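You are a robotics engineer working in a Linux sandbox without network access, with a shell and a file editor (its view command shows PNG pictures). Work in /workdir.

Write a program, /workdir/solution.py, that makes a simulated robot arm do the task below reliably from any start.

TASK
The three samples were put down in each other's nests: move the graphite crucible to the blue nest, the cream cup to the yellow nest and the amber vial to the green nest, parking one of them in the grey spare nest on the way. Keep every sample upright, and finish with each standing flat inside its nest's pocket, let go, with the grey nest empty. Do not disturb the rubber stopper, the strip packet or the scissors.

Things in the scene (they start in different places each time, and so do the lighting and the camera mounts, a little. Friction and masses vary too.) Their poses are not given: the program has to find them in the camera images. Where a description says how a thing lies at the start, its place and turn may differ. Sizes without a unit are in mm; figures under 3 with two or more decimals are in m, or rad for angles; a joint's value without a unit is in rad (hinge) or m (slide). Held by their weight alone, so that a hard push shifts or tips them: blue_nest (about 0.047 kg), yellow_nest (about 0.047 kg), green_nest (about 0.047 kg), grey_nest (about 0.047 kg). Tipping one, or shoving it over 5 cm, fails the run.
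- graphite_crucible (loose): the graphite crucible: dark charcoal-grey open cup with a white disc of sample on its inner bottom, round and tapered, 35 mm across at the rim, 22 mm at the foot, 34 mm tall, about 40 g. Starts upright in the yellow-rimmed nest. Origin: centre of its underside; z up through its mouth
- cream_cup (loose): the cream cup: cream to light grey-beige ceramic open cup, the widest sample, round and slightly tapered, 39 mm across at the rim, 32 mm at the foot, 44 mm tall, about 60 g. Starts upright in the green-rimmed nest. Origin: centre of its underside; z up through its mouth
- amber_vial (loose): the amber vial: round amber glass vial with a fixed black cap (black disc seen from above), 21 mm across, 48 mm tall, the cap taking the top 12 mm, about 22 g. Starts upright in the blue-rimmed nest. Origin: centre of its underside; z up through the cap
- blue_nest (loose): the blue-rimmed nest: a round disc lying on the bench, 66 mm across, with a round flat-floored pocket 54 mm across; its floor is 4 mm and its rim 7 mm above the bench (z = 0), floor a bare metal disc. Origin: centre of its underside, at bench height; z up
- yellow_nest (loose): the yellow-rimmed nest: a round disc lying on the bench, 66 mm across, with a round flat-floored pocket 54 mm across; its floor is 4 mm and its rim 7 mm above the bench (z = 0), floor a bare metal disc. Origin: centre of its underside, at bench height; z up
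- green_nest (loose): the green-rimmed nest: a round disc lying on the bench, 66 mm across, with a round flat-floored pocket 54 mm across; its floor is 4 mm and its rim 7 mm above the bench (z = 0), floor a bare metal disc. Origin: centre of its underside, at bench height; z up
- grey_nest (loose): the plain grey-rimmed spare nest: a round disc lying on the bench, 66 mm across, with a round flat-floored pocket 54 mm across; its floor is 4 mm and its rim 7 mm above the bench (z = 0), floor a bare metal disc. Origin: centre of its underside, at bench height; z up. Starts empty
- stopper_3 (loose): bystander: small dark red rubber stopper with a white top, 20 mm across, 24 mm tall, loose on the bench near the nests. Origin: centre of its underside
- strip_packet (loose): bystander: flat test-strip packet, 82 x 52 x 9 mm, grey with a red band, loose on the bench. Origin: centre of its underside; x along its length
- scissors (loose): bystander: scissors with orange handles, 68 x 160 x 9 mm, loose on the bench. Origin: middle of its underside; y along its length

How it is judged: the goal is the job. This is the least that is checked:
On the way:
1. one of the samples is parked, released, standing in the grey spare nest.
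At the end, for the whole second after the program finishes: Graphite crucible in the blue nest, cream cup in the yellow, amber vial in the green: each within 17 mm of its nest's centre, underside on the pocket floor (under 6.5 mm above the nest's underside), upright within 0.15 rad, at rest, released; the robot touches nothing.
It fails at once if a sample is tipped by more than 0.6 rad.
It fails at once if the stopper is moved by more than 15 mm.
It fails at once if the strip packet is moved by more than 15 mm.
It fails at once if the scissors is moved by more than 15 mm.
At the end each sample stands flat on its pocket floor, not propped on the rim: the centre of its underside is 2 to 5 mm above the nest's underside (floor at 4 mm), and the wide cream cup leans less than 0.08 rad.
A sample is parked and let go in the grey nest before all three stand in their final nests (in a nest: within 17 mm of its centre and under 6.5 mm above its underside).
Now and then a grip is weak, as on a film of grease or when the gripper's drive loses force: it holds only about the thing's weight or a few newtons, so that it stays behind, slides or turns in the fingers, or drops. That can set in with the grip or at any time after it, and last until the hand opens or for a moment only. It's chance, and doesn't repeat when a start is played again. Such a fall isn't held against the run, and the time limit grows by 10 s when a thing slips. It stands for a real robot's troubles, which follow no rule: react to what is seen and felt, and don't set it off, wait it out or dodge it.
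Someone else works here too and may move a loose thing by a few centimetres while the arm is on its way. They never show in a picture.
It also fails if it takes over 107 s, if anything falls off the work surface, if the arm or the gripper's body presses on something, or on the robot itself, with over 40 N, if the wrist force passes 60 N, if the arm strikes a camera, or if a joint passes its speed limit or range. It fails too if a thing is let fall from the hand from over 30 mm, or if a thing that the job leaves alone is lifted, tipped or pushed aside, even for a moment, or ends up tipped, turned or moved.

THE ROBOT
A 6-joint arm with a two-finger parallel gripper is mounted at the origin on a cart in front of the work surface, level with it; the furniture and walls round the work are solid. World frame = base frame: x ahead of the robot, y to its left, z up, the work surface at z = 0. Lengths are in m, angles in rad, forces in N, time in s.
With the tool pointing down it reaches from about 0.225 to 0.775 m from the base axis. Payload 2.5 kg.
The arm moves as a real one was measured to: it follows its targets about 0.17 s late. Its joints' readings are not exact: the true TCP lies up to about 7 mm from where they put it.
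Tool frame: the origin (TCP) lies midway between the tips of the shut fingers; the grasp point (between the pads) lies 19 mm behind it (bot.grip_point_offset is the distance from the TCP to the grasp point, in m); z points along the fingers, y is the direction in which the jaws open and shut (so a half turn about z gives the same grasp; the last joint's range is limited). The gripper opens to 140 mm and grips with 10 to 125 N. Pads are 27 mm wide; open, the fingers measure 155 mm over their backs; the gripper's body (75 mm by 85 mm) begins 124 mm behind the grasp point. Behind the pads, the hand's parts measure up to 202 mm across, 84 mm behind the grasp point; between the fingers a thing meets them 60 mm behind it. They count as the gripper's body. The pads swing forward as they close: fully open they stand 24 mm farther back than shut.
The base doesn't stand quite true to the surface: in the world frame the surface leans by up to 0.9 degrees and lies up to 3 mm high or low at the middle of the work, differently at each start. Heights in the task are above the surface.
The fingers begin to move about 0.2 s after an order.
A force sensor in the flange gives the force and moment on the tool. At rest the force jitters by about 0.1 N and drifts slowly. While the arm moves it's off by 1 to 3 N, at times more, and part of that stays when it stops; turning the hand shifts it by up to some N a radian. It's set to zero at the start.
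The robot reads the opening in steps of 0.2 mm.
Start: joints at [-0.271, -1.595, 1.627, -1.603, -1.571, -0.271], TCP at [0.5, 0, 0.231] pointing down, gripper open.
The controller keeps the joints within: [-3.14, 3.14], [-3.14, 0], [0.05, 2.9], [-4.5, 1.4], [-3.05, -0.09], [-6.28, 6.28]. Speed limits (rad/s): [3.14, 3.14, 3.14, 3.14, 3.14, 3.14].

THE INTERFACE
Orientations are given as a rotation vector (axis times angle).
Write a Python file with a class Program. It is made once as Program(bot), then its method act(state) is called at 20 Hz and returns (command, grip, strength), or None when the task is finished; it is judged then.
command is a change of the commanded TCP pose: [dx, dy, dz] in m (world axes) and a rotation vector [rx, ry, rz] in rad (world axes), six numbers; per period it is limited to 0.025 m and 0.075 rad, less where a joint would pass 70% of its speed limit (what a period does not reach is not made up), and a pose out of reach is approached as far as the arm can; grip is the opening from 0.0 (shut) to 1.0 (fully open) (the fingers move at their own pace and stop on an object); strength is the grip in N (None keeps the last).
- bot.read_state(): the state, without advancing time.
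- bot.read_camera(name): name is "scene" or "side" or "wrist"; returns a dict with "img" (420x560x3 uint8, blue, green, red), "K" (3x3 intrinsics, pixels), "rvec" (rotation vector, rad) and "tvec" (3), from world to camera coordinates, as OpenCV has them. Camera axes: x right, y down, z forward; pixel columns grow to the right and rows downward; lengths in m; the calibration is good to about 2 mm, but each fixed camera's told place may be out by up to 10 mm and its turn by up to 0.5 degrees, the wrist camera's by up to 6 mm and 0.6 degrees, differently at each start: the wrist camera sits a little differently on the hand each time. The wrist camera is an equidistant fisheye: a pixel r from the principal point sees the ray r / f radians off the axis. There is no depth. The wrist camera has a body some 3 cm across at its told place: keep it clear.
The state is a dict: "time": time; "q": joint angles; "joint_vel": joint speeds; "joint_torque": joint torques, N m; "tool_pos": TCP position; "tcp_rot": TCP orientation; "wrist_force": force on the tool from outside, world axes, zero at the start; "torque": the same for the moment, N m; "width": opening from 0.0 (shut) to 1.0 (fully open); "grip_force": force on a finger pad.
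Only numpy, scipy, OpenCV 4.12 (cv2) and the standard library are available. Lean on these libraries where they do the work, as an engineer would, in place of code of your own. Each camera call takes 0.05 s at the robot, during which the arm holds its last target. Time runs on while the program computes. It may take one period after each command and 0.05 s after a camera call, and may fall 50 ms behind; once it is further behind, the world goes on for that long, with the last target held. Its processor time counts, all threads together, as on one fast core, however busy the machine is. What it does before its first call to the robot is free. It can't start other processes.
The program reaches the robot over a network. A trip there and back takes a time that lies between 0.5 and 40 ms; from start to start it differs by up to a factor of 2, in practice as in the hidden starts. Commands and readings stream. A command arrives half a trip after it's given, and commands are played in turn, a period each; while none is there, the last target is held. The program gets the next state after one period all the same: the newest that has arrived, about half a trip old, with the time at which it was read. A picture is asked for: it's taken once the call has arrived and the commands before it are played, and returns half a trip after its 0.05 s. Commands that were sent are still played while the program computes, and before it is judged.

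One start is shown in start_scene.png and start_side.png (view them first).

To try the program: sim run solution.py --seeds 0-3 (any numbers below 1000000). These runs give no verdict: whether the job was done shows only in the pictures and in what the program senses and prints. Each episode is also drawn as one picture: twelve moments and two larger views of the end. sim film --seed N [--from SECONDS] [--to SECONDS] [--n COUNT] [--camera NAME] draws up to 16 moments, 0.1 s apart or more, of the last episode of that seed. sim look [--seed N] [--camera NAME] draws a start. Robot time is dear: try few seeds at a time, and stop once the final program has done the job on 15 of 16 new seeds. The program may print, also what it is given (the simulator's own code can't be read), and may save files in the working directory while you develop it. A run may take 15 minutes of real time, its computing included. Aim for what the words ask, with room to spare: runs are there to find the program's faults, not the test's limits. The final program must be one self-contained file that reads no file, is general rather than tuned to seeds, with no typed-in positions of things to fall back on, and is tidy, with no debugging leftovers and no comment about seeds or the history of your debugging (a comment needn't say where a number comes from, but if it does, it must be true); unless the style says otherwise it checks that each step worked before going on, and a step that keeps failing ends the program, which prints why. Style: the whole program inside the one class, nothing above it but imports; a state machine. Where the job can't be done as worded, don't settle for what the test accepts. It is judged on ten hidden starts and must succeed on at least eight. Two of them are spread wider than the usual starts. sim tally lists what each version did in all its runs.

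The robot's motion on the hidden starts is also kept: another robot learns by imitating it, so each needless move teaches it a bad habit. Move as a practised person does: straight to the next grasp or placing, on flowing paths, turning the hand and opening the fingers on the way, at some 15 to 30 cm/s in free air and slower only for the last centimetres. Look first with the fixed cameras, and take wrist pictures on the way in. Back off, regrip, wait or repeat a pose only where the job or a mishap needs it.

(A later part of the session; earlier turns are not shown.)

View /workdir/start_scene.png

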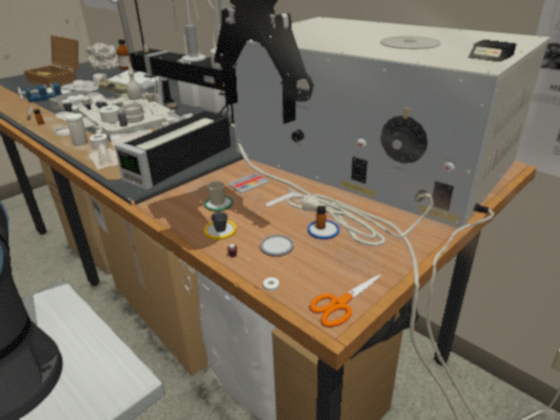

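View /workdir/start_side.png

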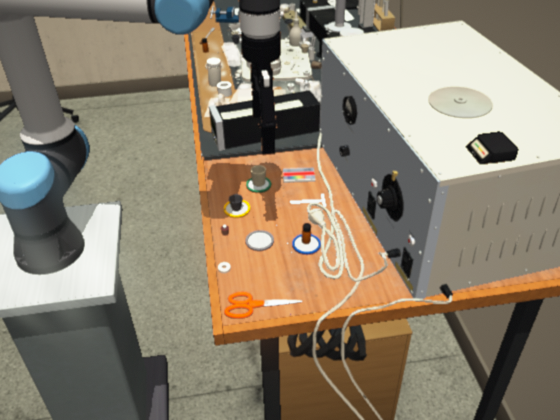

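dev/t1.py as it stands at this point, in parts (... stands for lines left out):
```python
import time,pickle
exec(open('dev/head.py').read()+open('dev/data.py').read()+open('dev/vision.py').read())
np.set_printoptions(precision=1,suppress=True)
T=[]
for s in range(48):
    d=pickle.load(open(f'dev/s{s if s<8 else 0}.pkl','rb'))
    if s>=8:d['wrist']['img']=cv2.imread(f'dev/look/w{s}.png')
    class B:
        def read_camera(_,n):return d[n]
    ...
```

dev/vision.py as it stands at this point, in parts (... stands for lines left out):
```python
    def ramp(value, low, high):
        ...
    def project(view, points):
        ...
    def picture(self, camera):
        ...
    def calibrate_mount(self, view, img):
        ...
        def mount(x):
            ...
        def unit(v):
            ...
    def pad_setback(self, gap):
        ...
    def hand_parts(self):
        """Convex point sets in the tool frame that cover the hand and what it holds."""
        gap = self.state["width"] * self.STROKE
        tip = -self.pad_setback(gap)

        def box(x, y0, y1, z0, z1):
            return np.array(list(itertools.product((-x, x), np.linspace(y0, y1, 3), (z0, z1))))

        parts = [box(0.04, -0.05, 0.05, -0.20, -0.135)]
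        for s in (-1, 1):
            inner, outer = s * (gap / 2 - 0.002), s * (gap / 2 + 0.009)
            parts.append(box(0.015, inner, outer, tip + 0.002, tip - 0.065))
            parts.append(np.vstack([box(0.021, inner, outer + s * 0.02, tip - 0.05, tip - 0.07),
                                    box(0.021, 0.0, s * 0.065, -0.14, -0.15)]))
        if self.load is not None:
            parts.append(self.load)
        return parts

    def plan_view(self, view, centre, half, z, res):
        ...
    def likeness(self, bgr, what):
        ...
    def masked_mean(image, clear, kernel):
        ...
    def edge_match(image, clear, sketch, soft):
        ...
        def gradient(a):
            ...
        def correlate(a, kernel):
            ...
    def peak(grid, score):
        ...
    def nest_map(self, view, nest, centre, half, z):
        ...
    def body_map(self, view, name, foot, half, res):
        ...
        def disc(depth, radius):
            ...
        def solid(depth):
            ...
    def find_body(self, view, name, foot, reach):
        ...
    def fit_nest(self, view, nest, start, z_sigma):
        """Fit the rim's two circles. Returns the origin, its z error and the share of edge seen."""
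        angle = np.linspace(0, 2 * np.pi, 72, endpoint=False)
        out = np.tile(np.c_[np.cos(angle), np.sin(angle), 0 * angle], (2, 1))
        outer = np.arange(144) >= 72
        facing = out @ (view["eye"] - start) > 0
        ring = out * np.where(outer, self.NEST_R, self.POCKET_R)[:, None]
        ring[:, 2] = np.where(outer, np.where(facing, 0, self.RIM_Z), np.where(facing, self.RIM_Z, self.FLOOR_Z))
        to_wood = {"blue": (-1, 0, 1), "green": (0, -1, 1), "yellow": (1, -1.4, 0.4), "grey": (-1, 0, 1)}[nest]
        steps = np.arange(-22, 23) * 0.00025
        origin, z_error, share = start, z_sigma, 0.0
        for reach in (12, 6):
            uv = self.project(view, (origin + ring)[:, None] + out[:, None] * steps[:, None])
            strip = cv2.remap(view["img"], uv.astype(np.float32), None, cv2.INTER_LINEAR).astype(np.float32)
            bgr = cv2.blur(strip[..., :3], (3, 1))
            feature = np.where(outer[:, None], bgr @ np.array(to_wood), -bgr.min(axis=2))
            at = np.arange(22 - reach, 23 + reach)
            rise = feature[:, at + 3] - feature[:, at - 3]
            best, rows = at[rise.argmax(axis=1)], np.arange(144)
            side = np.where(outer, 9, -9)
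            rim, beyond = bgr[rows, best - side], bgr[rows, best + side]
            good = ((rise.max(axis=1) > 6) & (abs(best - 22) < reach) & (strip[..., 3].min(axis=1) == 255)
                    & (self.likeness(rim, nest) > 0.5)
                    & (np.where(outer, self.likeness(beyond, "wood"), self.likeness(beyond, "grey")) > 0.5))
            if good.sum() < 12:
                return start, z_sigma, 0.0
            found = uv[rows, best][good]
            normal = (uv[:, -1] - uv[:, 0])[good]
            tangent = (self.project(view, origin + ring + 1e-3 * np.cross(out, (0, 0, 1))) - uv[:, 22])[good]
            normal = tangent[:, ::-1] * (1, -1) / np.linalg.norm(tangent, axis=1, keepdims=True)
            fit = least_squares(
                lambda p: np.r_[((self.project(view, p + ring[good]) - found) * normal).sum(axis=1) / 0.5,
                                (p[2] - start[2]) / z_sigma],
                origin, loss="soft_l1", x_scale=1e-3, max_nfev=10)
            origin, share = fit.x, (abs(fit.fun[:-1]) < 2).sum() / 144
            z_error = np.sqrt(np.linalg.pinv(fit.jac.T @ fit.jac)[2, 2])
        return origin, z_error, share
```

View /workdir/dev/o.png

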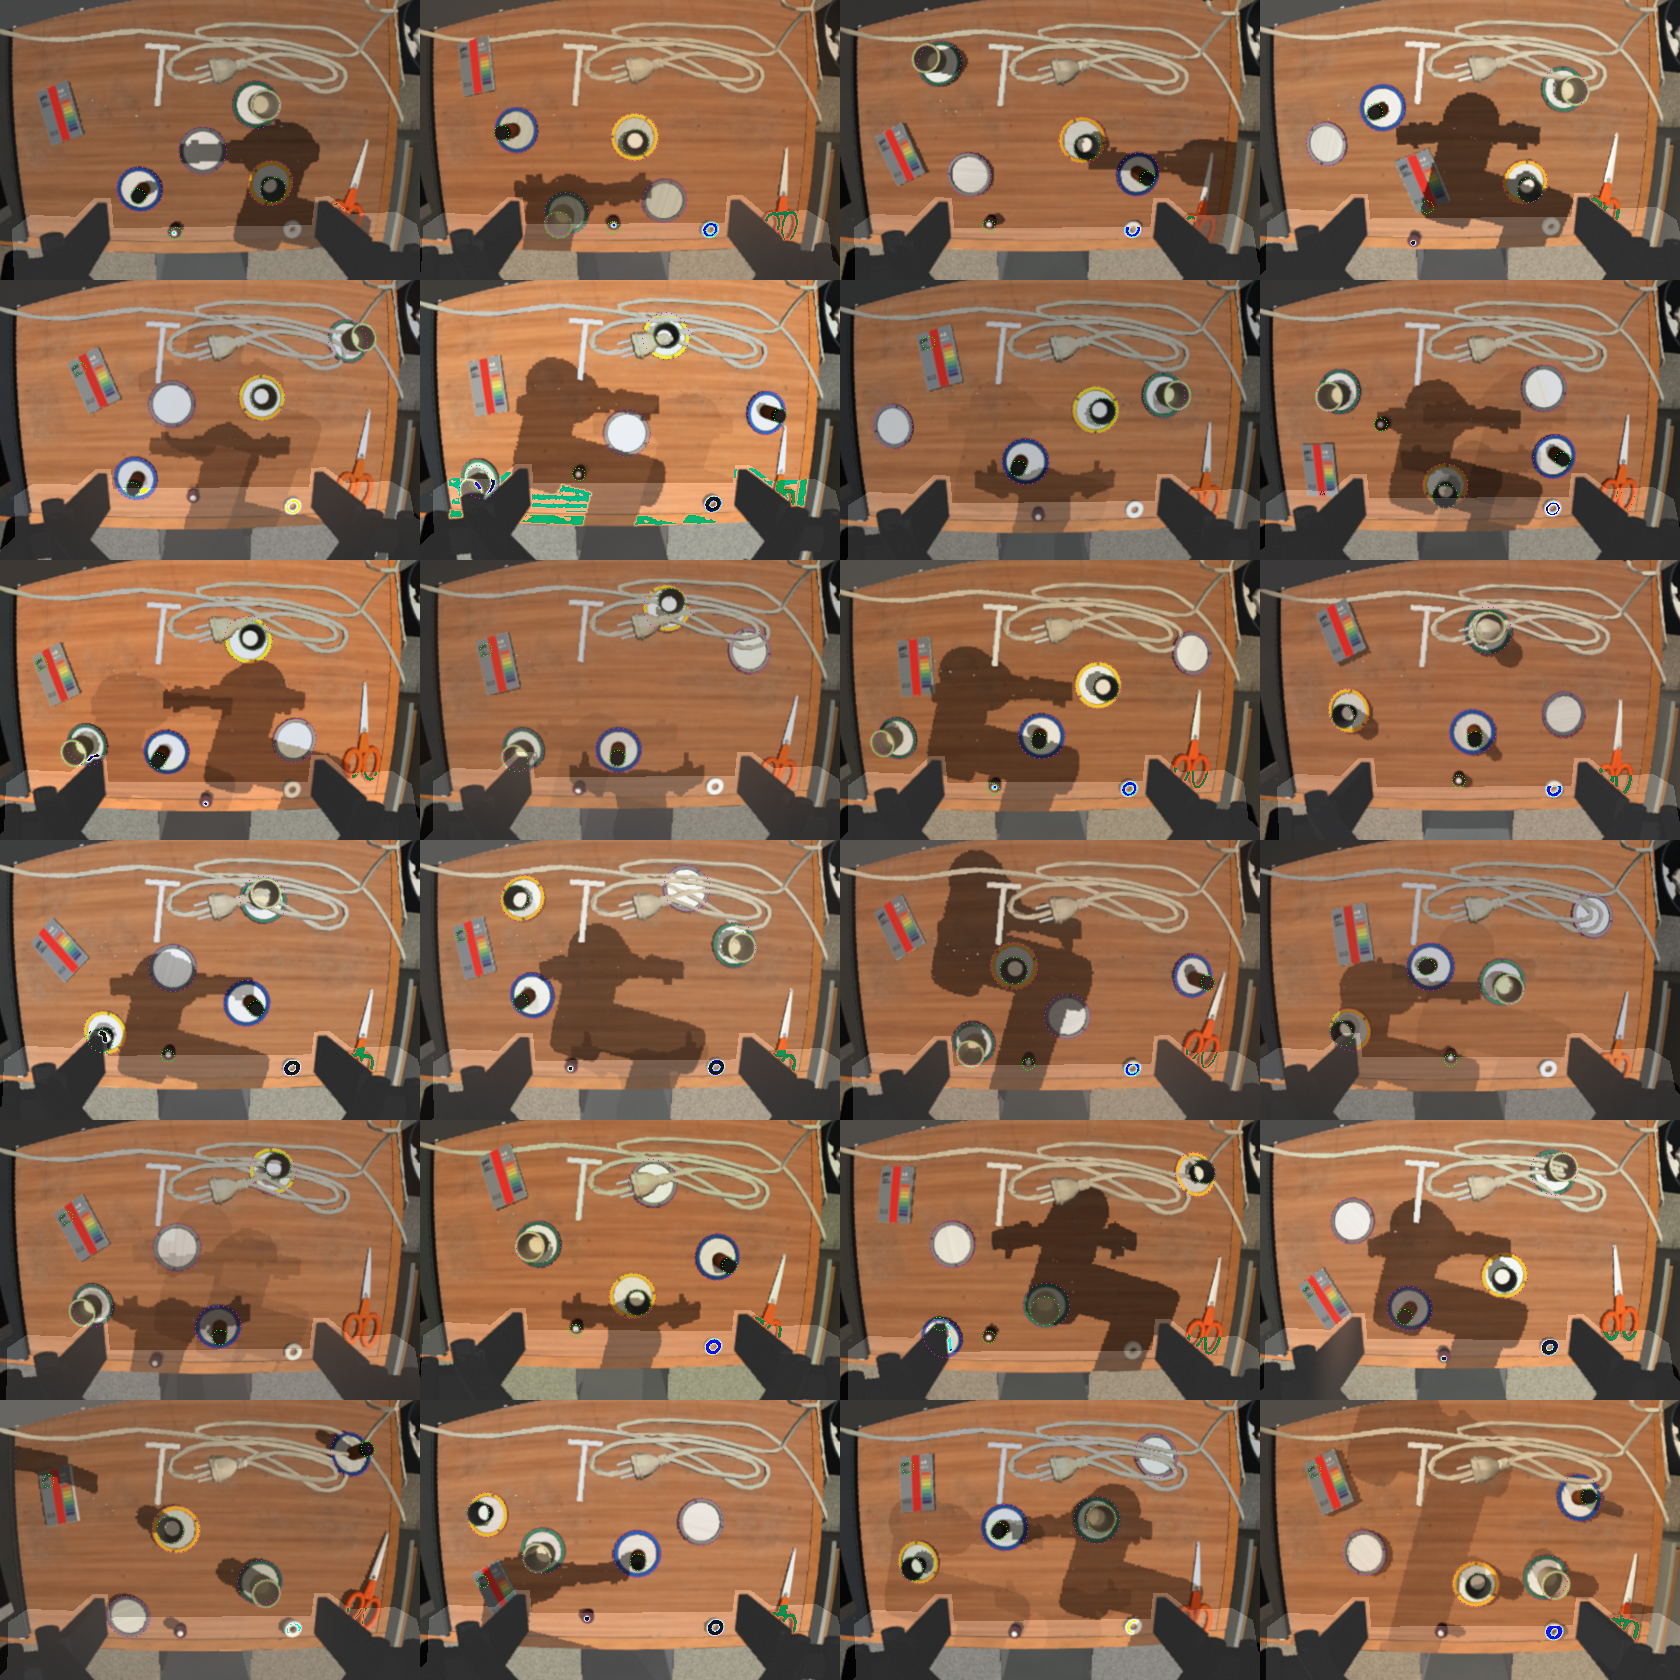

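```bash
cd /workdir; python3 - <<'E'
s=open('dev/vision.py').read()
s=s.replace('''        parts = [box(0.04, -0.05, 0.05, -0.20, -0.135)]
''','''        parts = []
''').replace("box(0.021, 0.0, s * 0.065, -0.14, -0.15)","box(0.015, 0.0, s * 0.065, -0.15, -0.16)")
s=s.replace('''                                (p[2] - start[2]) / z_sigma],''','''                                np.full(100, (p[2] - start[2]) / z_sigma / 10)],''').replace("fit.fun[:-1]","fit.fun[:-100]")
s=s.replace("            normal = (uv[:, -1] - uv[:, 0])[good]\n","")
open('dev/vision.py','w').write(s)
E
cat >> dev/data.py <<'E'
    GRIP_HEIGHT = {"crucible": 0.031, "cup": 0.038, "vial": 0.039}  # grasp point above the foot
    GRIP_FORCE = 18.0
    LEAN = 0.3  # the hand leans back: the camera clears the furnace and looks straight down
    TRAVEL_Z = 0.090  # grasp point height at which the fingertips pass over every sample
    PERIOD = 0.05

    def __init__(self, bot):
        self.bot = bot
        self.state = bot.read_state()
        self.mount = self.mount_error = self.load = None
        self.nests, self.nest_z_error, self.bodies = {}, {}, {}
        self.holder = dict(self.START)
        self.jobs, self.attempts = [], 0
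        self.sent_pos = np.array(self.state["tool_pos"], float)
        self.sent_rot = Rotation.from_rotvec(self.state["tcp_rot"])
        # A pose is the grasp point's x, y, z, then the hand's yaw and lean.
        self.base, self.moves = np.r_[self.grasp_point(), 0.0, 0.0], []
        self.grip = 1.0
        self.now = self.last_look = self.state["time"]
        self.enter("survey")

    def act(self, state):
        self.state, self.now = state, state["time"]
        getattr(self, "in_" + self.phase)()
        if self.phase == "end":
            return None
        return self.command(), self.grip, self.GRIP_FORCE

    def enter(self, phase):
        self.phase, self.since = phase, self.now
E
cat > dev/motion.py <<'E'

    # ------------------------------------------------------------------ motion

    def grasp_point(self):
        axis = Rotation.from_rotvec(self.state["tcp_rot"]).as_matrix()[:, 2]
        return self.state["tool_pos"] - self.bot.grip_point_offset * axis

    @staticmethod
    def attitude(yaw, lean):
        return Rotation.from_euler("xyz", [np.pi, -lean, yaw])

    def move(self, step, duration, delay=0.0):
        """Add a smooth stroke; strokes that overlap in time blend. Returns when it ends."""
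        self.moves.append((self.now + delay, duration, np.r_[step, np.zeros(5 - len(step))]))
        return self.now + delay + duration

    def pose_at(self, time):
        pose = self.base.copy()
        for start, duration, step in self.moves:
            u = min(max((time - start) / duration, 0.0), 1.0)
            pose += step * u * u * (3 - 2 * u)
        return pose

    def destination(self):
        return self.pose_at(np.inf)

    def rest_time(self):
        return max((start + duration for start, duration, _ in self.moves), default=0.0)

    def halt(self):
        self.base, self.moves = self.pose_at(self.now), []

    @staticmethod
    def stroke_time(distance, turn=0.0):
        return max(0.3 + distance / 0.25, 0.3 + abs(turn) / 1.1)

    def steer(self, xy):
        """Bend the path so that it ends over xy."""
        step = xy[:2] - self.destination()[:2]
        if np.linalg.norm(step) > 0.0005:
            self.move(step, 0.25 + np.linalg.norm(step) / 0.15)

    def command(self):
        pose = self.pose_at(self.now + self.PERIOD)
        rot = self.attitude(*pose[3:])
        step = pose[:3] + self.bot.grip_point_offset * rot.as_matrix()[:, 2] - self.sent_pos
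        turn = (rot * self.sent_rot.inv()).as_rotvec()
        share = min(1.0, 0.024 / max(np.linalg.norm(step), 1e-9), 0.072 / max(np.linalg.norm(turn), 1e-9))
        self.sent_pos = self.sent_pos + share * step
        self.sent_rot = Rotation.from_rotvec(share * turn) * self.sent_rot
        return share * np.r_[step, turn]

    def opening_for(self, name):
        return 2 * self.SHAPE[name][0] + 0.030

    def clearance(self, point, yaw, name):
        """Least room between the open hand at a grasp point and the furniture or standing things."""
        side = self.opening_for(name) / 2
        balls = [(0.074, -0.007, -0.205, 0.02), (0, 0, -0.14, 0.045)]
        for s, x in itertools.product((-1, 1), (-0.009, 0.009)):
            balls += [(x, s * (side + 0.003), z, 0.006) for z in (0.016, 0.0, -0.016)]
            balls += [(x, s * (side + 0.012), -0.045, 0.012), (x, s * (side + 0.022), -0.084, 0.014)]
        balls = np.array(balls)
        p, radius = point + self.attitude(yaw, self.LEAN).apply(balls[:, :3]), balls[:, 3]
        # Fixed furniture: the furnace front with its knobs, and the instrument on the left.
        room = [0.73 - 0.095 * p[:, 1] - 0.035 * (p[:, 2] > 0.07) - p[:, 0],
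                np.maximum(0.285 - p[:, 1], p[:, 2] - 0.13)]
        for other, foot in self.bodies.items():
            if other != name:
                top_r, foot_r, height = self.SHAPE[other]
                room.append(np.maximum(np.linalg.norm(p[:, :2] - foot[:2], axis=1) - max(top_r, foot_r),
                                       p[:, 2] - foot[2] - height))
        return (np.array(room) - radius).min(axis=1)

    def best_yaw(self, foot, name):
        """The smallest turn of the hand that leaves it room around a sample standing at foot."""
        point, present = foot + (0, 0, self.GRIP_HEIGHT[name]), self.destination()[3]

        def cost(yaw):
            crowding = np.maximum(0.018 - self.clearance(point, yaw, name), 0).sum()
            return abs(yaw - present) + 0.3 * abs(yaw) + 150 * crowding

        return min(np.r_[present, np.linspace(-1.5, 1.5, 13)], key=cost)

    # ------------------------------------------------------------------ keeping track

    def look(self, camera="wrist"):
        view = self.picture(camera)
        self.state = self.bot.read_state()
        self.now = self.last_look = self.state["time"]
        return view

    def track_nest(self, view, nest):
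        """Update a nest's place from a wrist picture. True if it was seen."""
        old = self.nests[nest]
        grid, score = self.nest_map(view, nest, old, 0.11, old[2])
        score[np.linalg.norm(grid - old[:2], axis=2) > 0.065] = 0
        place, quality = self.peak(grid, score)
        if quality < (0.5 if nest == "grey" else 0.22):
            return False
        # A height measured from afar carries the arm's own error between there and here.
        drift = 0.02 * np.linalg.norm(self.grasp_point() - old)
        origin, z_error, share = self.fit_nest(view, nest, np.r_[place, old[2]], self.nest_z_error[nest])
        if share < 0.15:
            return False
        self.nests[nest], self.nest_z_error[nest] = origin, np.hypot(z_error, drift)
        return True

    def track_sample(self, view, name):
        """Update a standing sample's place from a wrist picture. True if it was seen."""
        nest = self.holder[name]
        guess = self.bodies[name].copy()
        if nest is not None:
            self.track_nest(view, nest)
            guess[2] = self.nests[nest][2] + self.FLOOR_Z
        foot, quality = self.find_body(view, name, guess, 0.06)
        if quality < 0.25:
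            return False
        self.bodies[name] = foot
        return True

    def gap(self):
        return self.state["width"] * self.STROKE

    # ------------------------------------------------------------------ states

    def give_up(self, why):
        print("stopping:", why)
        self.enter("end")

    def in_survey(self):
        views = [self.look(camera) for camera in ("scene", "side", "wrist")]
        for nest in self.NESTS:
            grid, near = self.nest_map(views[2], nest, self.BENCH_CENTRE, self.BENCH_HALF, 0.0)
            for other in self.nests.values():
                near[np.linalg.norm(grid - other[:2], axis=2) < 0.055] = 0
            self.nests[nest], self.nest_z_error[nest] = np.r_[self.peak(grid, near)[0], 0.0], 0.004
            self.track_nest(views[2], nest)
        for name, nest in self.START.items():
            self.bodies[name] = self.nests[nest] + (0, 0, self.FLOOR_Z)
        self.jobs = min((self.order(name) for name in self.START), key=self.route_length)
        self.enter("next")

    def order(self, parked):
        """The moves, as (sample, nest), if the given sample is the one that is parked."""
        jobs, free = [(parked, "grey")], self.START[parked]
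        for _ in range(3):
            name = next(n for n in self.GOAL if self.GOAL[n] == free)
            jobs.append((name, free))
            free = self.START[name]
        return jobs

    def route_length(self, jobs):
        where, stops = dict(self.START), [self.base[:2]]
        for name, nest in jobs:
            stops += [self.nests[where[name]][:2], self.nests[nest][:2]]
            where[name] = nest
        return np.linalg.norm(np.diff(stops, axis=0), axis=1).sum()

    def in_next(self):
        if not self.jobs:
            if self.now > self.rest_time() + 0.2:
                self.enter("end")
            return
        self.name, self.nest = self.jobs[0]
        foot, here = self.bodies[self.name], self.destination()
        step = np.r_[foot[:2], foot[2] + self.TRAVEL_Z, self.best_yaw(foot, self.name), self.LEAN] - here
        self.move(step, self.stroke_time(np.linalg.norm(step[:3]), step[3]))
        self.grip, self.seen = self.opening_for(self.name) / self.STROKE, False
        self.enter("reach")

    def in_reach(self):
        distance = np.linalg.norm(self.grasp_point()[:2] - self.bodies[self.name][:2])
        if distance < 0.10 and self.now > self.last_look + 0.2:
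            self.seen = self.track_sample(self.look(), self.name)
            self.steer(self.bodies[self.name])
        left = self.destination() - self.pose_at(self.now)
        if self.seen and np.linalg.norm(left[:2]) < 0.015:
            drop = self.bodies[self.name][2] + self.GRIP_HEIGHT[self.name] - self.destination()[2]
            self.move((0, 0, drop), 0.8)
            self.enter("descend")
        elif self.now > self.rest_time() + 1.0:
            self.give_up("cannot see the " + self.name)

    def in_descend(self):
        if self.now < self.since + 0.65 and self.now > self.last_look + 0.2:
            if self.track_sample(self.look(), self.name):
                foot = self.bodies[self.name]
                self.steer(foot)
                self.move((0, 0, foot[2] + self.GRIP_HEIGHT[self.name] - self.destination()[2]), 0.25)
        if self.now > self.rest_time() - 0.05:
            self.grip, self.last_gap = 0.0, self.gap()
            self.enter("close")

    def in_close(self):
        settled = abs(self.gap() - self.last_gap) < 0.0005 and self.state["grip_force"] > 2
        self.last_gap = self.gap()
        if settled:
            top_r, foot_r, height = self.SHAPE[self.name]
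            angle = np.linspace(0, 2 * np.pi, 16)
            rim = np.c_[np.cos(angle), np.sin(angle), 0 * angle] * (top_r + 0.003)
            load = np.vstack([rim + (0, 0, z - self.GRIP_HEIGHT[self.name]) for z in (0, height)])
            self.load = self.attitude(0, self.LEAN).inv().apply(load) - (0, 0, self.bot.grip_point_offset)
            self.held_gap = self.gap()
            target, here = self.nests[self.nest], self.destination()
            path = np.linspace(here[:2], target[:2], 40)
            rise = 0.04
            for other, foot in self.bodies.items():
                if other != self.name and np.linalg.norm(path - foot[:2], axis=1).min() < 0.06:
                    rise = max(rise, self.SHAPE[other][2] + 0.02)
            lift_time = 0.4 + rise / 0.2
            self.move((0, 0, rise), lift_time)
            step = np.r_[target[:2] - here[:2], 0, self.best_yaw(target, self.name) - here[3]]
            self.move(step, self.stroke_time(np.linalg.norm(step[:3]), step[3]), 0.7 * lift_time)
            self.seen = False
            self.enter("carry")
        elif self.now > self.since + 2:
            self.give_up("no grip")

    def in_carry(self):
        if self.gap() < self.held_gap - 0.006:
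            return self.give_up("lost")
        distance = np.linalg.norm(self.grasp_point()[:2] - self.nests[self.nest][:2])
        if self.now > self.last_look + 0.2 and distance < 0.5:
            self.seen = self.track_nest(self.look(), self.nest)
            self.steer(self.nests[self.nest])
        left = self.destination() - self.pose_at(self.now)
        if self.seen and np.linalg.norm(left[:2]) < 0.012:
            self.touch_z = self.nests[self.nest][2] + self.FLOOR_Z + self.GRIP_HEIGHT[self.name]
            drop = self.touch_z + 0.005 - self.destination()[2]
            self.move((0, 0, drop), 0.4 + abs(drop) / 0.15)
            self.forces = []
            self.enter("lower")
        elif self.now > self.rest_time() + 1.0:
            self.give_up("cannot see the nest")

    def in_lower(self):
        self.forces.append(self.state["wrist_force"][2])
        if self.now < self.since + 0.45 and self.now > self.last_look + 0.2:
            if self.track_nest(self.look(), self.nest):
                self.steer(self.nests[self.nest])
        if len(self.forces) > 3 and self.forces[-1] - np.median(self.forces[-8:]) > 3:
            self.halt()
            self.base[2] = self.grasp_point()[2]
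            self.grip = self.opening_for(self.name) / self.STROKE
            self.enter("release")
        elif self.now > self.rest_time() - 0.1:
            if self.destination()[2] < self.touch_z - 0.012:
                return self.give_up("no floor")
            self.move((0, 0, -0.0015), 0.2)

    def in_release(self):
        if self.gap() > self.held_gap + 0.006:
            self.load = None
            self.bodies[self.name] = self.grasp_point() - (0, 0, self.GRIP_HEIGHT[self.name])
            self.holder[self.name] = self.nest
            self.move((0, 0, self.nests[self.nest][2] + self.FLOOR_Z + self.TRAVEL_Z - self.destination()[2]), 0.55)
            self.enter("retreat")

    def in_retreat(self):
        if self.now > self.since + 0.3:
            self.track_sample(self.look(), self.name)
            self.jobs.pop(0)
            self.enter("next")
E
cat > dev/wrap.py <<'E'


import pickle, time as _time
_Base = Program
class Program(_Base):
    def __init__(s, bot):
        s.log=[]; s.pics=[]; s.tag='%d'%(_time.time()*1000); s.saved=0
        class B:
            grip_point_offset=bot.grip_point_offset
            def read_state(_): return bot.read_state()
            def read_camera(_,n):
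                r=bot.read_camera(n)
                pickle.dump(dict(shot=r,cam=n,state=s.state,phase=s.phase,load=s.load,name=getattr(s,'name',None),nest=getattr(s,'nest',None),nests=dict(s.nests),bodies=dict(s.bodies)),s.f); s.f.flush()
                return r
        s.f=open('/workdir/dev/runs/%s.pkl'%s.tag,'wb'); print('LOG',s.tag)
        super().__init__(B())
    def enter(s,p):
        if VERBOSE or p not in ('next','reach','descend','close','carry','lower','release','retreat'): print('%.2f %s %s gp=%s gap=%.1f'%(s.now,p,getattr(s,'name',''),(s.grasp_point()*1e3).round(1),s.state['width']*140))
        if p=='release': print('   %.2f %s touch %+.1f mm, Fz %.1f, gap %.1f'%(s.now,s.name,(s.grasp_point()[2]-s.touch_z)*1e3,s.state['wrist_force'][2],s.state['width']*140))
        super().enter(p)
    def track_nest(s,v,n):
        r=super().track_nest(v,n)
        if VERBOSE: print('      %.2f nest'%s.now,n,r,(s.nests[n]*1e3).round(1),round(s.nest_z_error[n]*1e3,1))
        return r
    def find_body(s,v,n,*a):
        r=super().find_body(v,n,*a)
        if VERBOSE: print('      %.2f body'%s.now,n,(r[0]*1e3).round(1),round(r[1],2))
        return r
    def act(s,st):
        t=_time.process_time(); r=super().act(st)
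        pickle.dump(dict(state=st,phase=s.phase,sent=s.sent_pos,grip=s.grip,cpu=_time.process_time()-t,now=s.now),s.f); s.f.flush()
        return r
E
cat > dev/build.sh <<'E'
cd /workdir; cat dev/head.py dev/data.py dev/motion.py dev/vision.py > solution.py
(cat solution.py dev/wrap.py; echo "VERBOSE=${1:-0}") > dev/logged.py
E
mkdir -p dev/runs; sh dev/build.sh 1; sim run dev/logged.py --seeds 9-9
```

```text
seed 9: ran (11.79 s, 0.12 s of it while the program computed)
  peaks (forces smoothed over 0.04 s; joint_speed as a share of its limit): {'wrist_N': 8.47, 'joint_speed': 0.41}; upsets: ['grey_nest was moved 22 mm at 3.3 s']
  printed:
    LOG 1799218372821
    0.00 survey  gp=[500.   0. 250.] gap=140.0
          0.17 nest blue True [445.5  14.7  -4.1] 5.2
          0.17 nest green True [445.  158.4  -7.7] 6.3
          0.17 nest yellow True [647.6 -52.4  -3. ] 6.1
          0.17 nest grey True [ 592.8 -175.2   -4.2] 6.5
    0.17 next  gp=[500.   0. 250.] gap=140.0
    0.35 reach vial gp=[500.   0. 250.] gap=140.0
          0.47 nest blue True [445.3  14.7  -4.7] 5.3
          0.47 body vial [447.6  15.5  -0.7] 0.49
          0.78 nest blue True [445.4  14.6  -5.4] 4.7
          0.78 body vial [447.3  15.4  -1.4] 0.5
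          1.10 nest blue True [445.4  14.1  -4.6] 3.3
          1.10 body vial [446.7  14.7  -0.6] 0.52
    1.10 descend vial gp=[468.4   9.7 147.9] gap=51.0
          1.42 nest blue True [445.7  13.8  -2.5] 2.0
          1.42 body vial [447.2  15.2   1.5] 0.62
          1.73 nest blue True [445.6  13.8  -1.5] 1.4
          1.73 body vial [447.1  15.4   2.5] 0.56
    1.98 close vial gp=[447.3  15.2  44.6] gap=51.0
    2.38 carry vial gp=[447.5  15.2  41.9] gap=19.2
          2.48 nest grey True [ 593.  -175.4    0.8] 4.9
          2.79 nest grey True [ 593.  -175.1    1.2] 5.0
          3.11 nest grey True [ 5.932e+02 -1.756e+02  5.000e-01] 4.9
          3.42 nest grey True [ 573.7 -186.1    1.1] 3.7
          3.74 nest grey True [ 5.730e+02 -1.861e+02 -5.000e-01] 2.3
    3.89 lower vial gp=[ 551.  -146.3   81.9] gap=19.2
          4.05 nest grey True [ 571.9 -184.7    0.9] 2.5
          4.36 nest grey False [ 571.9 -184.7    0.9] 2.5
    5.21 release vial gp=[ 572.2 -184.8   42.3] gap=19.2
       5.21 vial touch -0.2 mm, Fz 6.2, gap 19.2
    5.46 retreat vial gp=[ 572.1 -184.8   42.4] gap=27.0
          5.87 nest grey True [ 571.6 -183.9    2. ] 1.5
          5.87 body vial [ 572.1 -184.     6. ] 0.39
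    5.87 next vial gp=[ 572.1 -184.8   65.3] gap=51.0
    5.92 reach crucible gp=[ 572.3 -184.9   71. ] gap=51.0
          6.53 nest yellow True [ 6.452e+02 -5.100e+01 -2.000e-01] 2.7
          6.53 body crucible [649.7 -52.9   3.8] 0.56
    6.68 descend crucible gp=[625.2 -93.   92.5] gap=65.0
          6.85 nest yellow True [645.4 -51.2  -0.7] 2.0
          6.85 body crucible [649.5 -52.3   3.3] 0.61
          7.17 nest yellow True [644.9 -51.7  -2. ] 1.6
          7.17 body crucible [649.  -53.5   2. ] 0.63
    7.47 close crucible gp=[649.3 -53.   42.4] gap=65.0
    7.87 carry crucible gp=[649.2 -53.5  33.5] gap=32.8
          7.98 nest blue False [445.6  13.8  -1.5] 1.4
          8.29 nest blue False [445.6  13.8  -1.5] 1.4
          8.60 nest blue False [445.6  13.8  -1.5] 1.4
          8.86 nest blue False [445.6  13.8  -1.5] 1.4
          9.18 nest blue False [445.6  13.8  -1.5] 1.4
          9.49 nest blue False [445.6  13.8  -1.5] 1.4
          9.76 nest blue False [445.6  13.8  -1.5] 1.4
          10.07 nest blue False [445.6  13.8  -1.5] 1.4
          10.33 nest blue False [445.6  13.8  -1.5] 1.4
    stopping: cannot see the nest
    10.48 end crucible gp=[445.7  13.8  73.2] gap=32.8
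seed 9 drawn, picture: /workdir/pics/film_9_9.png
1 run
```

```bash
cd /workdir; cat > dev/rl.py <<'E'
import pickle,sys,glob,os
exec(open('/workdir/solution.py').read())
np.set_printoptions(precision=1,suppress=True,linewidth=200)
def load(tag):
    f=open(f'/workdir/dev/runs/{tag}.pkl','rb');L=[];P=[]
    while 1:
        try: r=pickle.load(f)
        except EOFError: break
        (P if 'shot' in r else L).append(r)
    return L,P
def views(P):
    p=Program.__new__(Program);p.mount=None
    for r in P:
        class B:
            grip_point_offset=.0188
            def read_camera(_,n):return r['shot']
        p.bot=B();p.state=r['state'];p.load=r['load'];p.name=r['name']
        yield p,r,p.picture(r['cam'])
def sheet(tag,crop=(90,390,130,430),f=1,sel=None,cols=6):
    L,P=load(tag);T=[]
    for p,r,v in views(P):
        if r['cam']!='wrist' or (sel and not sel[0]<=r['state']['time']<=sel[1]):continue
        im=(255*(v['img'][...,:3]/255)**.7).astype(np.uint8)
        cv2.drawContours(im,cv2.findContours(255-v['img'][...,3],cv2.RETR_LIST,cv2.CHAIN_APPROX_NONE)[0],-1,(0,255,0),1)
        im=cv2.resize(im[crop[0]:crop[1],crop[2]:crop[3]],None,fx=f,fy=f,interpolation=cv2.INTER_CUBIC);cv2.putText(im,'%.2f %s'%(r['state']['time'],r['phase']),(3,14),0,.5,(255,255,0));T.append(im)
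    T+=[T[0]*0]*(-len(T)%cols)
    cv2.imwrite('/workdir/dev/o.png',np.vstack([np.hstack(T[i:i+cols]) for i in range(0,len(T),cols)]))
def dump(tag,a,b):
    for r in load(tag)[0]:
        s=r['state']
        if a<=s['time']<=b: print('%.3f %-8s'%(s['time'],r['phase']),r['sent']*1e3,s['tool_pos']*1e3,s['wrist_force'],'g%.0f w%.1f f%.1f cpu%.0f'%(r['grip']*140,s['width']*140,s['grip_force'],r['cpu']*1e3))
E
python3 -c "
exec(open('dev/rl.py').read())
sheet(1799218372821,(120,420,110,430));dump(1799218372821,0,6.2)"
```

View /workdir/dev/o.png

```text
0.000 next     [500.    0.  231.2] [500.    0.  231.2] [0. 0. 0.] g140 w140.0 f0.0 cpu313
0.350 reach    [499.6   0.1 230. ] [500.    0.  231.2] [ 0.3  0.2 -0.2] g51 w140.0 f0.0 cpu0
0.400 reach    [496.4   1.2 218.9] [500.   -0.  231.2] [-0.2 -0.3  0.1] g51 w140.0 f0.0 cpu47
0.517 reach    [494.6   2.1 211.1] [499.8   0.1 230.6] [ 0.  -0.1  0.4] g51 w140.0 f0.0 cpu0
0.567 reach    [492.4   3.2 202.1] [499.7   0.1 229.1] [ 1.1 -0.6  1.8] g51 w139.0 f0.0 cpu0
0.617 reach    [489.8   4.3 191.8] [498.7   0.5 224.9] [ 0.6 -0.3  0.8] g51 w128.1 f0.0 cpu0
0.667 reach    [486.7   5.4 180.7] [497.1   1.1 218.8] [ 0.5 -0.1  1.7] g51 w115.6 f0.0 cpu0
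0.717 reach    [479.7   7.5 157.9] [495.3   1.9 211.3] [ 0.2 -0.2  0.7] g51 w103.1 f0.0 cpu44
0.833 reach    [474.4   9.1 140.7] [489.8   4.2 192. ] [-0.8  0.3 -0.3] g51 w73.9 f0.0 cpu0
0.883 reach    [470.7  10.2 128.8] [488.3   4.7 184.7] [1.9 0.1 2.9] g51 w61.4 f0.0 cpu0
0.933 reach    [467.2  11.3 117.3] [485.6   5.6 173.3] [ 1.7 -0.5  2. ] g51 w51.6 f0.0 cpu0
0.983 reach    [463.9  12.3 106.6] [481.4   6.9 159.6] [ 0.9 -0.5  0.2] g51 w51.0 f0.0 cpu0
1.033 descend  [457.4  14.1  85.3] [477.2   8.2 146.1] [-1.   0.5 -0.1] g51 w51.0 f0.0 cpu46
1.150 descend  [455.2  14.5  77.2] [468.4  10.8 119.8] [-0.7  0.  -1.3] g51 w51.0 f0.0 cpu0
1.200 descend  [453.5  14.7  70.1] [466.4  11.4 111.8] [0.3 0.  3.6] g51 w51.0 f0.0 cpu0
1.250 descend  [452.5  14.8  64.3] [463.5  12.2 101.3] [-0.8 -0.1 -0.2] g51 w51.0 f0.0 cpu0
1.300 descend  [452.3  14.7  60. ] [460.2  13.1  90.9] [-0.5  0.6 -0.6] g51 w51.0 f0.0 cpu0
1.350 descend  [452.3  14.8  49.6] [457.5  13.7  81.8] [-0.5 -0.  -0.3] g51 w51.0 f0.0 cpu44
1.467 descend  [452.4  14.9  45.3] [453.7  14.4  67. ] [-0.4  0.6 -0.5] g51 w51.0 f0.0 cpu0
1.517 descend  [452.6  15.   41.1] [453.3  14.5  62.9] [-0.   0.2  1.2] g51 w51.0 f0.0 cpu0
1.567 descend  [452.7  15.2  37.1] [453.1  14.5  57.8] [-0.4 -0.9  0.5] g51 w51.0 f0.0 cpu0
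1.617 descend  [452.8  15.2  33.1] [452.9  14.7  52.5] [-0.5 -0.2  0.3] g51 w51.0 f0.0 cpu0
1.667 descend  [452.8  15.2  26. ] [452.9  14.8  47.7] [-0.4 -0.3  0.6] g51 w51.0 f0.0 cpu48
1.775 descend  [452.8  15.2  24.1] [452.8  15.1  38.7] [-0.6 -0.1 -0.2] g51 w51.0 f0.0 cpu0
1.825 descend  [452.8  15.2  23.3] [453.   15.1  35.6] [-0.4 -0.4  1.4] g51 w51.0 f0.0 cpu0
1.875 descend  [452.8  15.2  23.4] [453.   15.1  32. ] [-0.3 -0.4  0.3] g51 w51.0 f0.0 cpu1
1.925 descend  [452.8  15.2  23.5] [452.9  15.2  28.8] [-0.1 -0.   0.3] g51 w51.0 f0.0 cpu0
1.975 close    [452.8  15.2  23.5] [452.8  15.2  26.6] [ 0.  -0.4 -0.1] g0 w51.0 f0.0 cpu0
2.025 close    [452.8  15.2  23.5] [452.8  15.2  25.3] [-0.5 -0.3  0.5] g0 w51.0 f0.0 cpu0
2.075 close    [452.8  15.2  23.5] [452.8  15.2  24.6] [-0.2 -0.1  0.4] g0 w51.0 f0.0 cpu0
2.125 close    [452.8  15.2  23.5] [452.9  15.2  24.3] [-0.3 -0.2  0.7] g0 w51.0 f0.0 cpu0
2.175 close    [452.8  15.2  23.5] [452.9  15.2  24. ] [-0.2 -0.4  0.6] g0 w51.0 f0.0 cpu0
2.225 close    [452.8  15.2  23.5] [452.9  15.2  23.9] [-0.2 -0.1  0.6] g0 w43.1 f0.0 cpu0
2.275 close    [452.8  15.2  23.5] [452.9  15.2  23.9] [-0.2 -0.2  0.3] g0 w30.8 f0.0 cpu0
2.325 close    [452.8  15.2  23.5] [452.9  15.2  23.8] [-0.5  1.2  5.1] g0 w19.2 f20.9 cpu0
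2.375 carry    [452.8  15.2  24.3] [453.   15.2  23.9] [-0.5  0.3  1.8] g0 w19.2 f20.1 cpu1
2.425 carry    [452.8  15.2  30.4] [453.   15.2  23.9] [-0.7  0.1  2.2] g0 w19.2 f20.1 cpu31
2.533 carry    [452.8  15.2  34.6] [452.9  15.2  24.2] [-0.5  0.3  0.3] g0 w19.2 f19.9 cpu1
2.583 carry    [452.8  15.2  39.4] [452.7  15.2  25. ] [-0.4 -0.1 -0.5] g0 w19.2 f19.9 cpu0
2.633 carry    [452.8  15.2  44.4] [452.7  15.3  27.2] [ 0.2 -0.1  0.2] g0 w19.2 f19.9 cpu0
2.683 carry    [452.8  15.2  49.3] [452.8  15.2  30.6] [-0.3  0.1  0.2] g0 w19.2 f19.9 cpu0
2.733 carry    [453.4  14.5  58.5] [452.8  15.2  34.5] [-0.1  0.3  0.1] g0 w19.2 f19.9 cpu27
2.842 carry    [455.2  12.   61.4] [453.1  15.1  43.6] [-0.8  0.3  0.7] g0 w19.2 f19.9 cpu0
2.892 carry    [458.3   8.1  63.2] [453.   15.   47.1] [-0.5  0.9 -0.3] g0 w19.2 f19.9 cpu0
2.942 carry    [462.3   2.7  63.5] [453.4  14.6  51.6] [-0.1  0.8  0. ] g0 w19.2 f19.9 cpu0
2.992 carry    [467.4  -3.8  63.5] [454.6  13.2  55.8] [-0.7  0.7  0.4] g0 w19.2 f19.9 cpu0
3.042 carry    [481.9 -22.9  63.5] [456.6  10.8  59. ] [-0.8  0.3  0.8] g0 w19.2 f19.9 cpu25
3.158 carry    [489.7 -33.   63.5] [463.2   2.   62.7] [-0.5  0.2  0.4] g0 w19.2 f19.9 cpu0
3.208 carry    [497.7 -43.4  63.5] [466.9  -2.7  63.2] [-2.4  2.3  0.2] g0 w19.2 f19.9 cpu1
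3.258 carry    [506.1 -54.3  63.5] [473.2 -10.6  63.7] [-0.8  0.9  0.2] g0 w19.2 f19.9 cpu0
3.308 carry    [514.6 -65.4  63.5] [480.5 -20.   64. ] [-0.4  0.4  0.3] g0 w19.2 f19.9 cpu1
3.358 carry    [528.6 -84.9  63.5] [488.2 -30.   64.1] [-1.6 -0.6  1.7] g0 w19.2 f19.9 cpu34
3.475 carry    [ 540.2 -104.6   63.5] [505.2 -52.5  64.1] [-0.4 -1.1 -0.7] g0 w19.2 f19.9 cpu0
3.525 carry    [ 545.4 -117.2   63.5] [511.  -60.2  64. ] [-2.2  1.4 -0. ] g0 w19.2 f19.9 cpu0
3.575 carry    [ 549.8 -129.6   63.5] [519.  -71.1  64.1] [-0.4  1.9 -0.6] g0 w19.2 f19.9 cpu0
3.625 carry    [ 553.8 -141.4   63.5] [527.8 -84.6  64.4] [-0.1  0.6  0.5] g0 w19.2 f19.9 cpu0
3.675 carry    [ 562.9 -163.6   63.5] [535.6 -98.4  64.3] [ 0.1 -0.5  0.3] g0 w19.2 f19.9 cpu31
3.792 carry    [ 568.  -171.7   63.5] [ 548.  -126.3   64. ] [-0.  -1.9 -0.1] g0 w19.2 f19.9 cpu0
3.842 carry    [ 572.2 -177.4   63.5] [ 551.7 -135.3   63.9] [-1.4  1.9  0.4] g0 w19.2 f19.9 cpu0
3.892 lower    [ 575.4 -181.8   62.9] [ 556.6 -146.3   63.9] [-0.7 -0.7  0.4] g0 w19.2 f19.9 cpu0
3.942 lower    [ 577.5 -184.8   61.2] [ 561.6 -156.8   64. ] [ 0.3 -0.9  0.2] g0 w19.2 f19.9 cpu0
3.992 lower    [ 578.4 -186.    54.8] [ 566.2 -165.6   64. ] [ 0.6 -0.4  0.2] g0 w19.2 f19.9 cpu38
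4.100 lower    [ 578.2 -185.6   51. ] [ 573.5 -178.2   62.7] [-0.1 -1.4 -0.2] g0 w19.2 f19.9 cpu0
4.150 lower    [ 577.9 -185.2   46.9] [ 575.5 -181.3   61.5] [ 0.  -0.1  1.5] g0 w19.2 f19.9 cpu1
4.200 lower    [ 577.6 -184.9   42.9] [ 576.8 -183.3   58.9] [-0.3 -0.3  0.9] g0 w19.2 f19.9 cpu0
4.250 lower    [ 577.5 -184.7   39. ] [ 577.4 -184.4   55.6] [-0.1 -0.7  0.8] g0 w19.2 f19.9 cpu0
4.300 lower    [ 577.5 -184.7   32.3] [ 577.7 -184.8   51.8] [-0.6 -0.2  0.9] g0 w19.2 f19.9 cpu25
4.408 lower    [ 577.5 -184.7   30.4] [ 577.6 -184.8   44.1] [-0.9  0.5  0.1] g0 w19.2 f19.9 cpu0
4.458 lower    [ 577.5 -184.7   29.3] [ 577.7 -184.8   41.3] [-0.1  0.3  1.2] g0 w19.2 f19.9 cpu0
4.508 lower    [ 577.5 -184.7   28.8] [ 577.7 -184.8   37.9] [-0.3  0.2  0.3] g0 w19.2 f19.9 cpu0
4.558 lower    [ 577.5 -184.7   28.3] [ 577.6 -184.7   34.9] [-0.2  0.   0.5] g0 w19.2 f19.9 cpu0
4.608 lower    [ 577.5 -184.7   27.8] [ 577.6 -184.7   32.7] [-0.3 -0.1  0.4] g0 w19.2 f19.9 cpu0
4.658 lower    [ 577.5 -184.7   27.3] [ 577.5 -184.7   31.1] [-0.4 -0.2  0.4] g0 w19.2 f19.9 cpu0
4.708 lower    [ 577.5 -184.7   26.8] [ 577.5 -184.7   29.9] [-0.2 -0.3  0.6] g0 w19.2 f19.9 cpu0
4.758 lower    [ 577.5 -184.7   26.3] [ 577.5 -184.7   29.1] [-0.1 -0.7  0.6] g0 w19.2 f19.9 cpu0
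4.808 lower    [ 577.5 -184.7   25.8] [ 577.5 -184.7   28.4] [-0.1 -0.   0.5] g0 w19.2 f19.9 cpu0
4.858 lower    [ 577.5 -184.7   25.3] [ 577.6 -184.7   27.8] [-0.2 -0.1  0.4] g0 w19.2 f19.9 cpu0
4.908 lower    [ 577.5 -184.7   24.8] [ 577.6 -184.7   27.3] [-0.1  0.4  0.7] g0 w19.2 f19.9 cpu0
4.958 lower    [ 577.5 -184.7   24.3] [ 577.6 -184.7   26.7] [-0.8 -0.2  0.7] g0 w19.2 f19.9 cpu0
5.008 lower    [ 577.5 -184.7   23.8] [ 577.6 -184.7   26.2] [-0.6 -0.1  0.7] g0 w19.2 f19.9 cpu0
5.058 lower    [ 577.5 -184.7   23.3] [ 577.6 -184.7   25.7] [-0.4 -0.2  0.5] g0 w19.2 f19.9 cpu0
5.108 lower    [ 577.5 -184.7   22.8] [ 577.6 -184.7   25.2] [-0.2 -0.   0.9] g0 w19.2 f19.9 cpu1
5.158 lower    [ 577.5 -184.7   22.3] [ 577.6 -184.7   24.7] [-0.5 -0.4  0.3] g0 w19.2 f19.9 cpu0
5.208 release  [ 577.5 -184.7   24.4] [ 577.7 -184.8   24.4] [-1.3  0.5  6.2] g51 w19.2 f20.4 cpu0
5.258 release  [ 577.5 -184.7   24.4] [ 578.  -184.9   24.3] [-2.1  0.7  9.9] g51 w19.2 f20.7 cpu0
5.308 release  [ 577.5 -184.7   24.4] [ 578.1 -185.    24.3] [-1.5  0.7  7.9] g51 w19.2 f20.6 cpu0
5.358 release  [ 577.5 -184.7   24.4] [ 578.  -184.9   24.4] [ 0.2 -0.5  3.1] g51 w19.2 f20.1 cpu0
5.408 release  [ 577.5 -184.7   24.4] [ 577.8 -184.8   24.5] [ 0.2 -0.5  1.8] g51 w19.2 f20.0 cpu0
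5.458 retreat  [ 577.5 -184.7   25.6] [ 577.7 -184.8   24.5] [ 0.  -0.6  0.6] g51 w27.0 f0.0 cpu0
5.508 retreat  [ 577.5 -184.7   29. ] [ 577.6 -184.7   24.5] [-0.2 -0.1  0.7] g51 w39.3 f0.0 cpu0
5.558 retreat  [ 577.5 -184.7   34. ] [ 577.6 -184.7   24.7] [-0.2 -0.3  0.1] g51 w49.9 f0.0 cpu0
5.608 retreat  [ 577.5 -184.7   40.2] [ 577.5 -184.7   25.4] [-0.5 -0.1 -0.1] g51 w51.0 f0.0 cpu0
5.658 retreat  [ 577.5 -184.7   47.1] [ 577.4 -184.6   27.2] [-0.6 -0.5 -0.4] g51 w51.0 f0.0 cpu0
5.708 retreat  [ 577.5 -184.7   54.2] [ 577.4 -184.6   30.3] [-0.1 -1.  -0.5] g51 w51.0 f0.0 cpu0
5.758 retreat  [ 577.5 -184.7   61.1] [ 577.5 -184.7   34.7] [ 0.  -0.2 -0. ] g51 w51.0 f0.0 cpu0
5.808 next     [ 577.5 -184.7   73. ] [ 577.5 -184.7   40.2] [-0.6 -0.2 -0.3] g51 w51.0 f0.0 cpu40
5.917 reach    [ 578.1 -183.5   76. ] [ 577.8 -184.9   53. ] [-0.5 -0.1  1. ] g65 w51.0 f0.0 cpu2
5.967 reach    [ 580.  -180.2   76.8] [ 577.7 -184.8   57.9] [-0.7  0.5 -1. ] g65 w51.0 f0.0 cpu0
6.017 reach    [ 583.  -175.1   76.6] [ 577.8 -184.6   63.7] [0.2 0.1 0.8] g65 w51.0 f0.0 cpu0
6.067 reach    [ 586.8 -168.3   76.4] [ 578.3 -184.1   68.9] [-0.2 -1.1  0.8] g65 w51.0 f0.0 cpu0
6.117 reach    [ 591.5 -160.2   76.2] [ 579.4 -182.3   72.4] [-1.  -1.1  0.8] g65 w51.0 f0.0 cpu0
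6.167 reach    [ 596.7 -151.    75.9] [ 581.3 -179.1   74.5] [-0.5 -1.2  0.7] g65 w58.8 f0.0 cpu0
```

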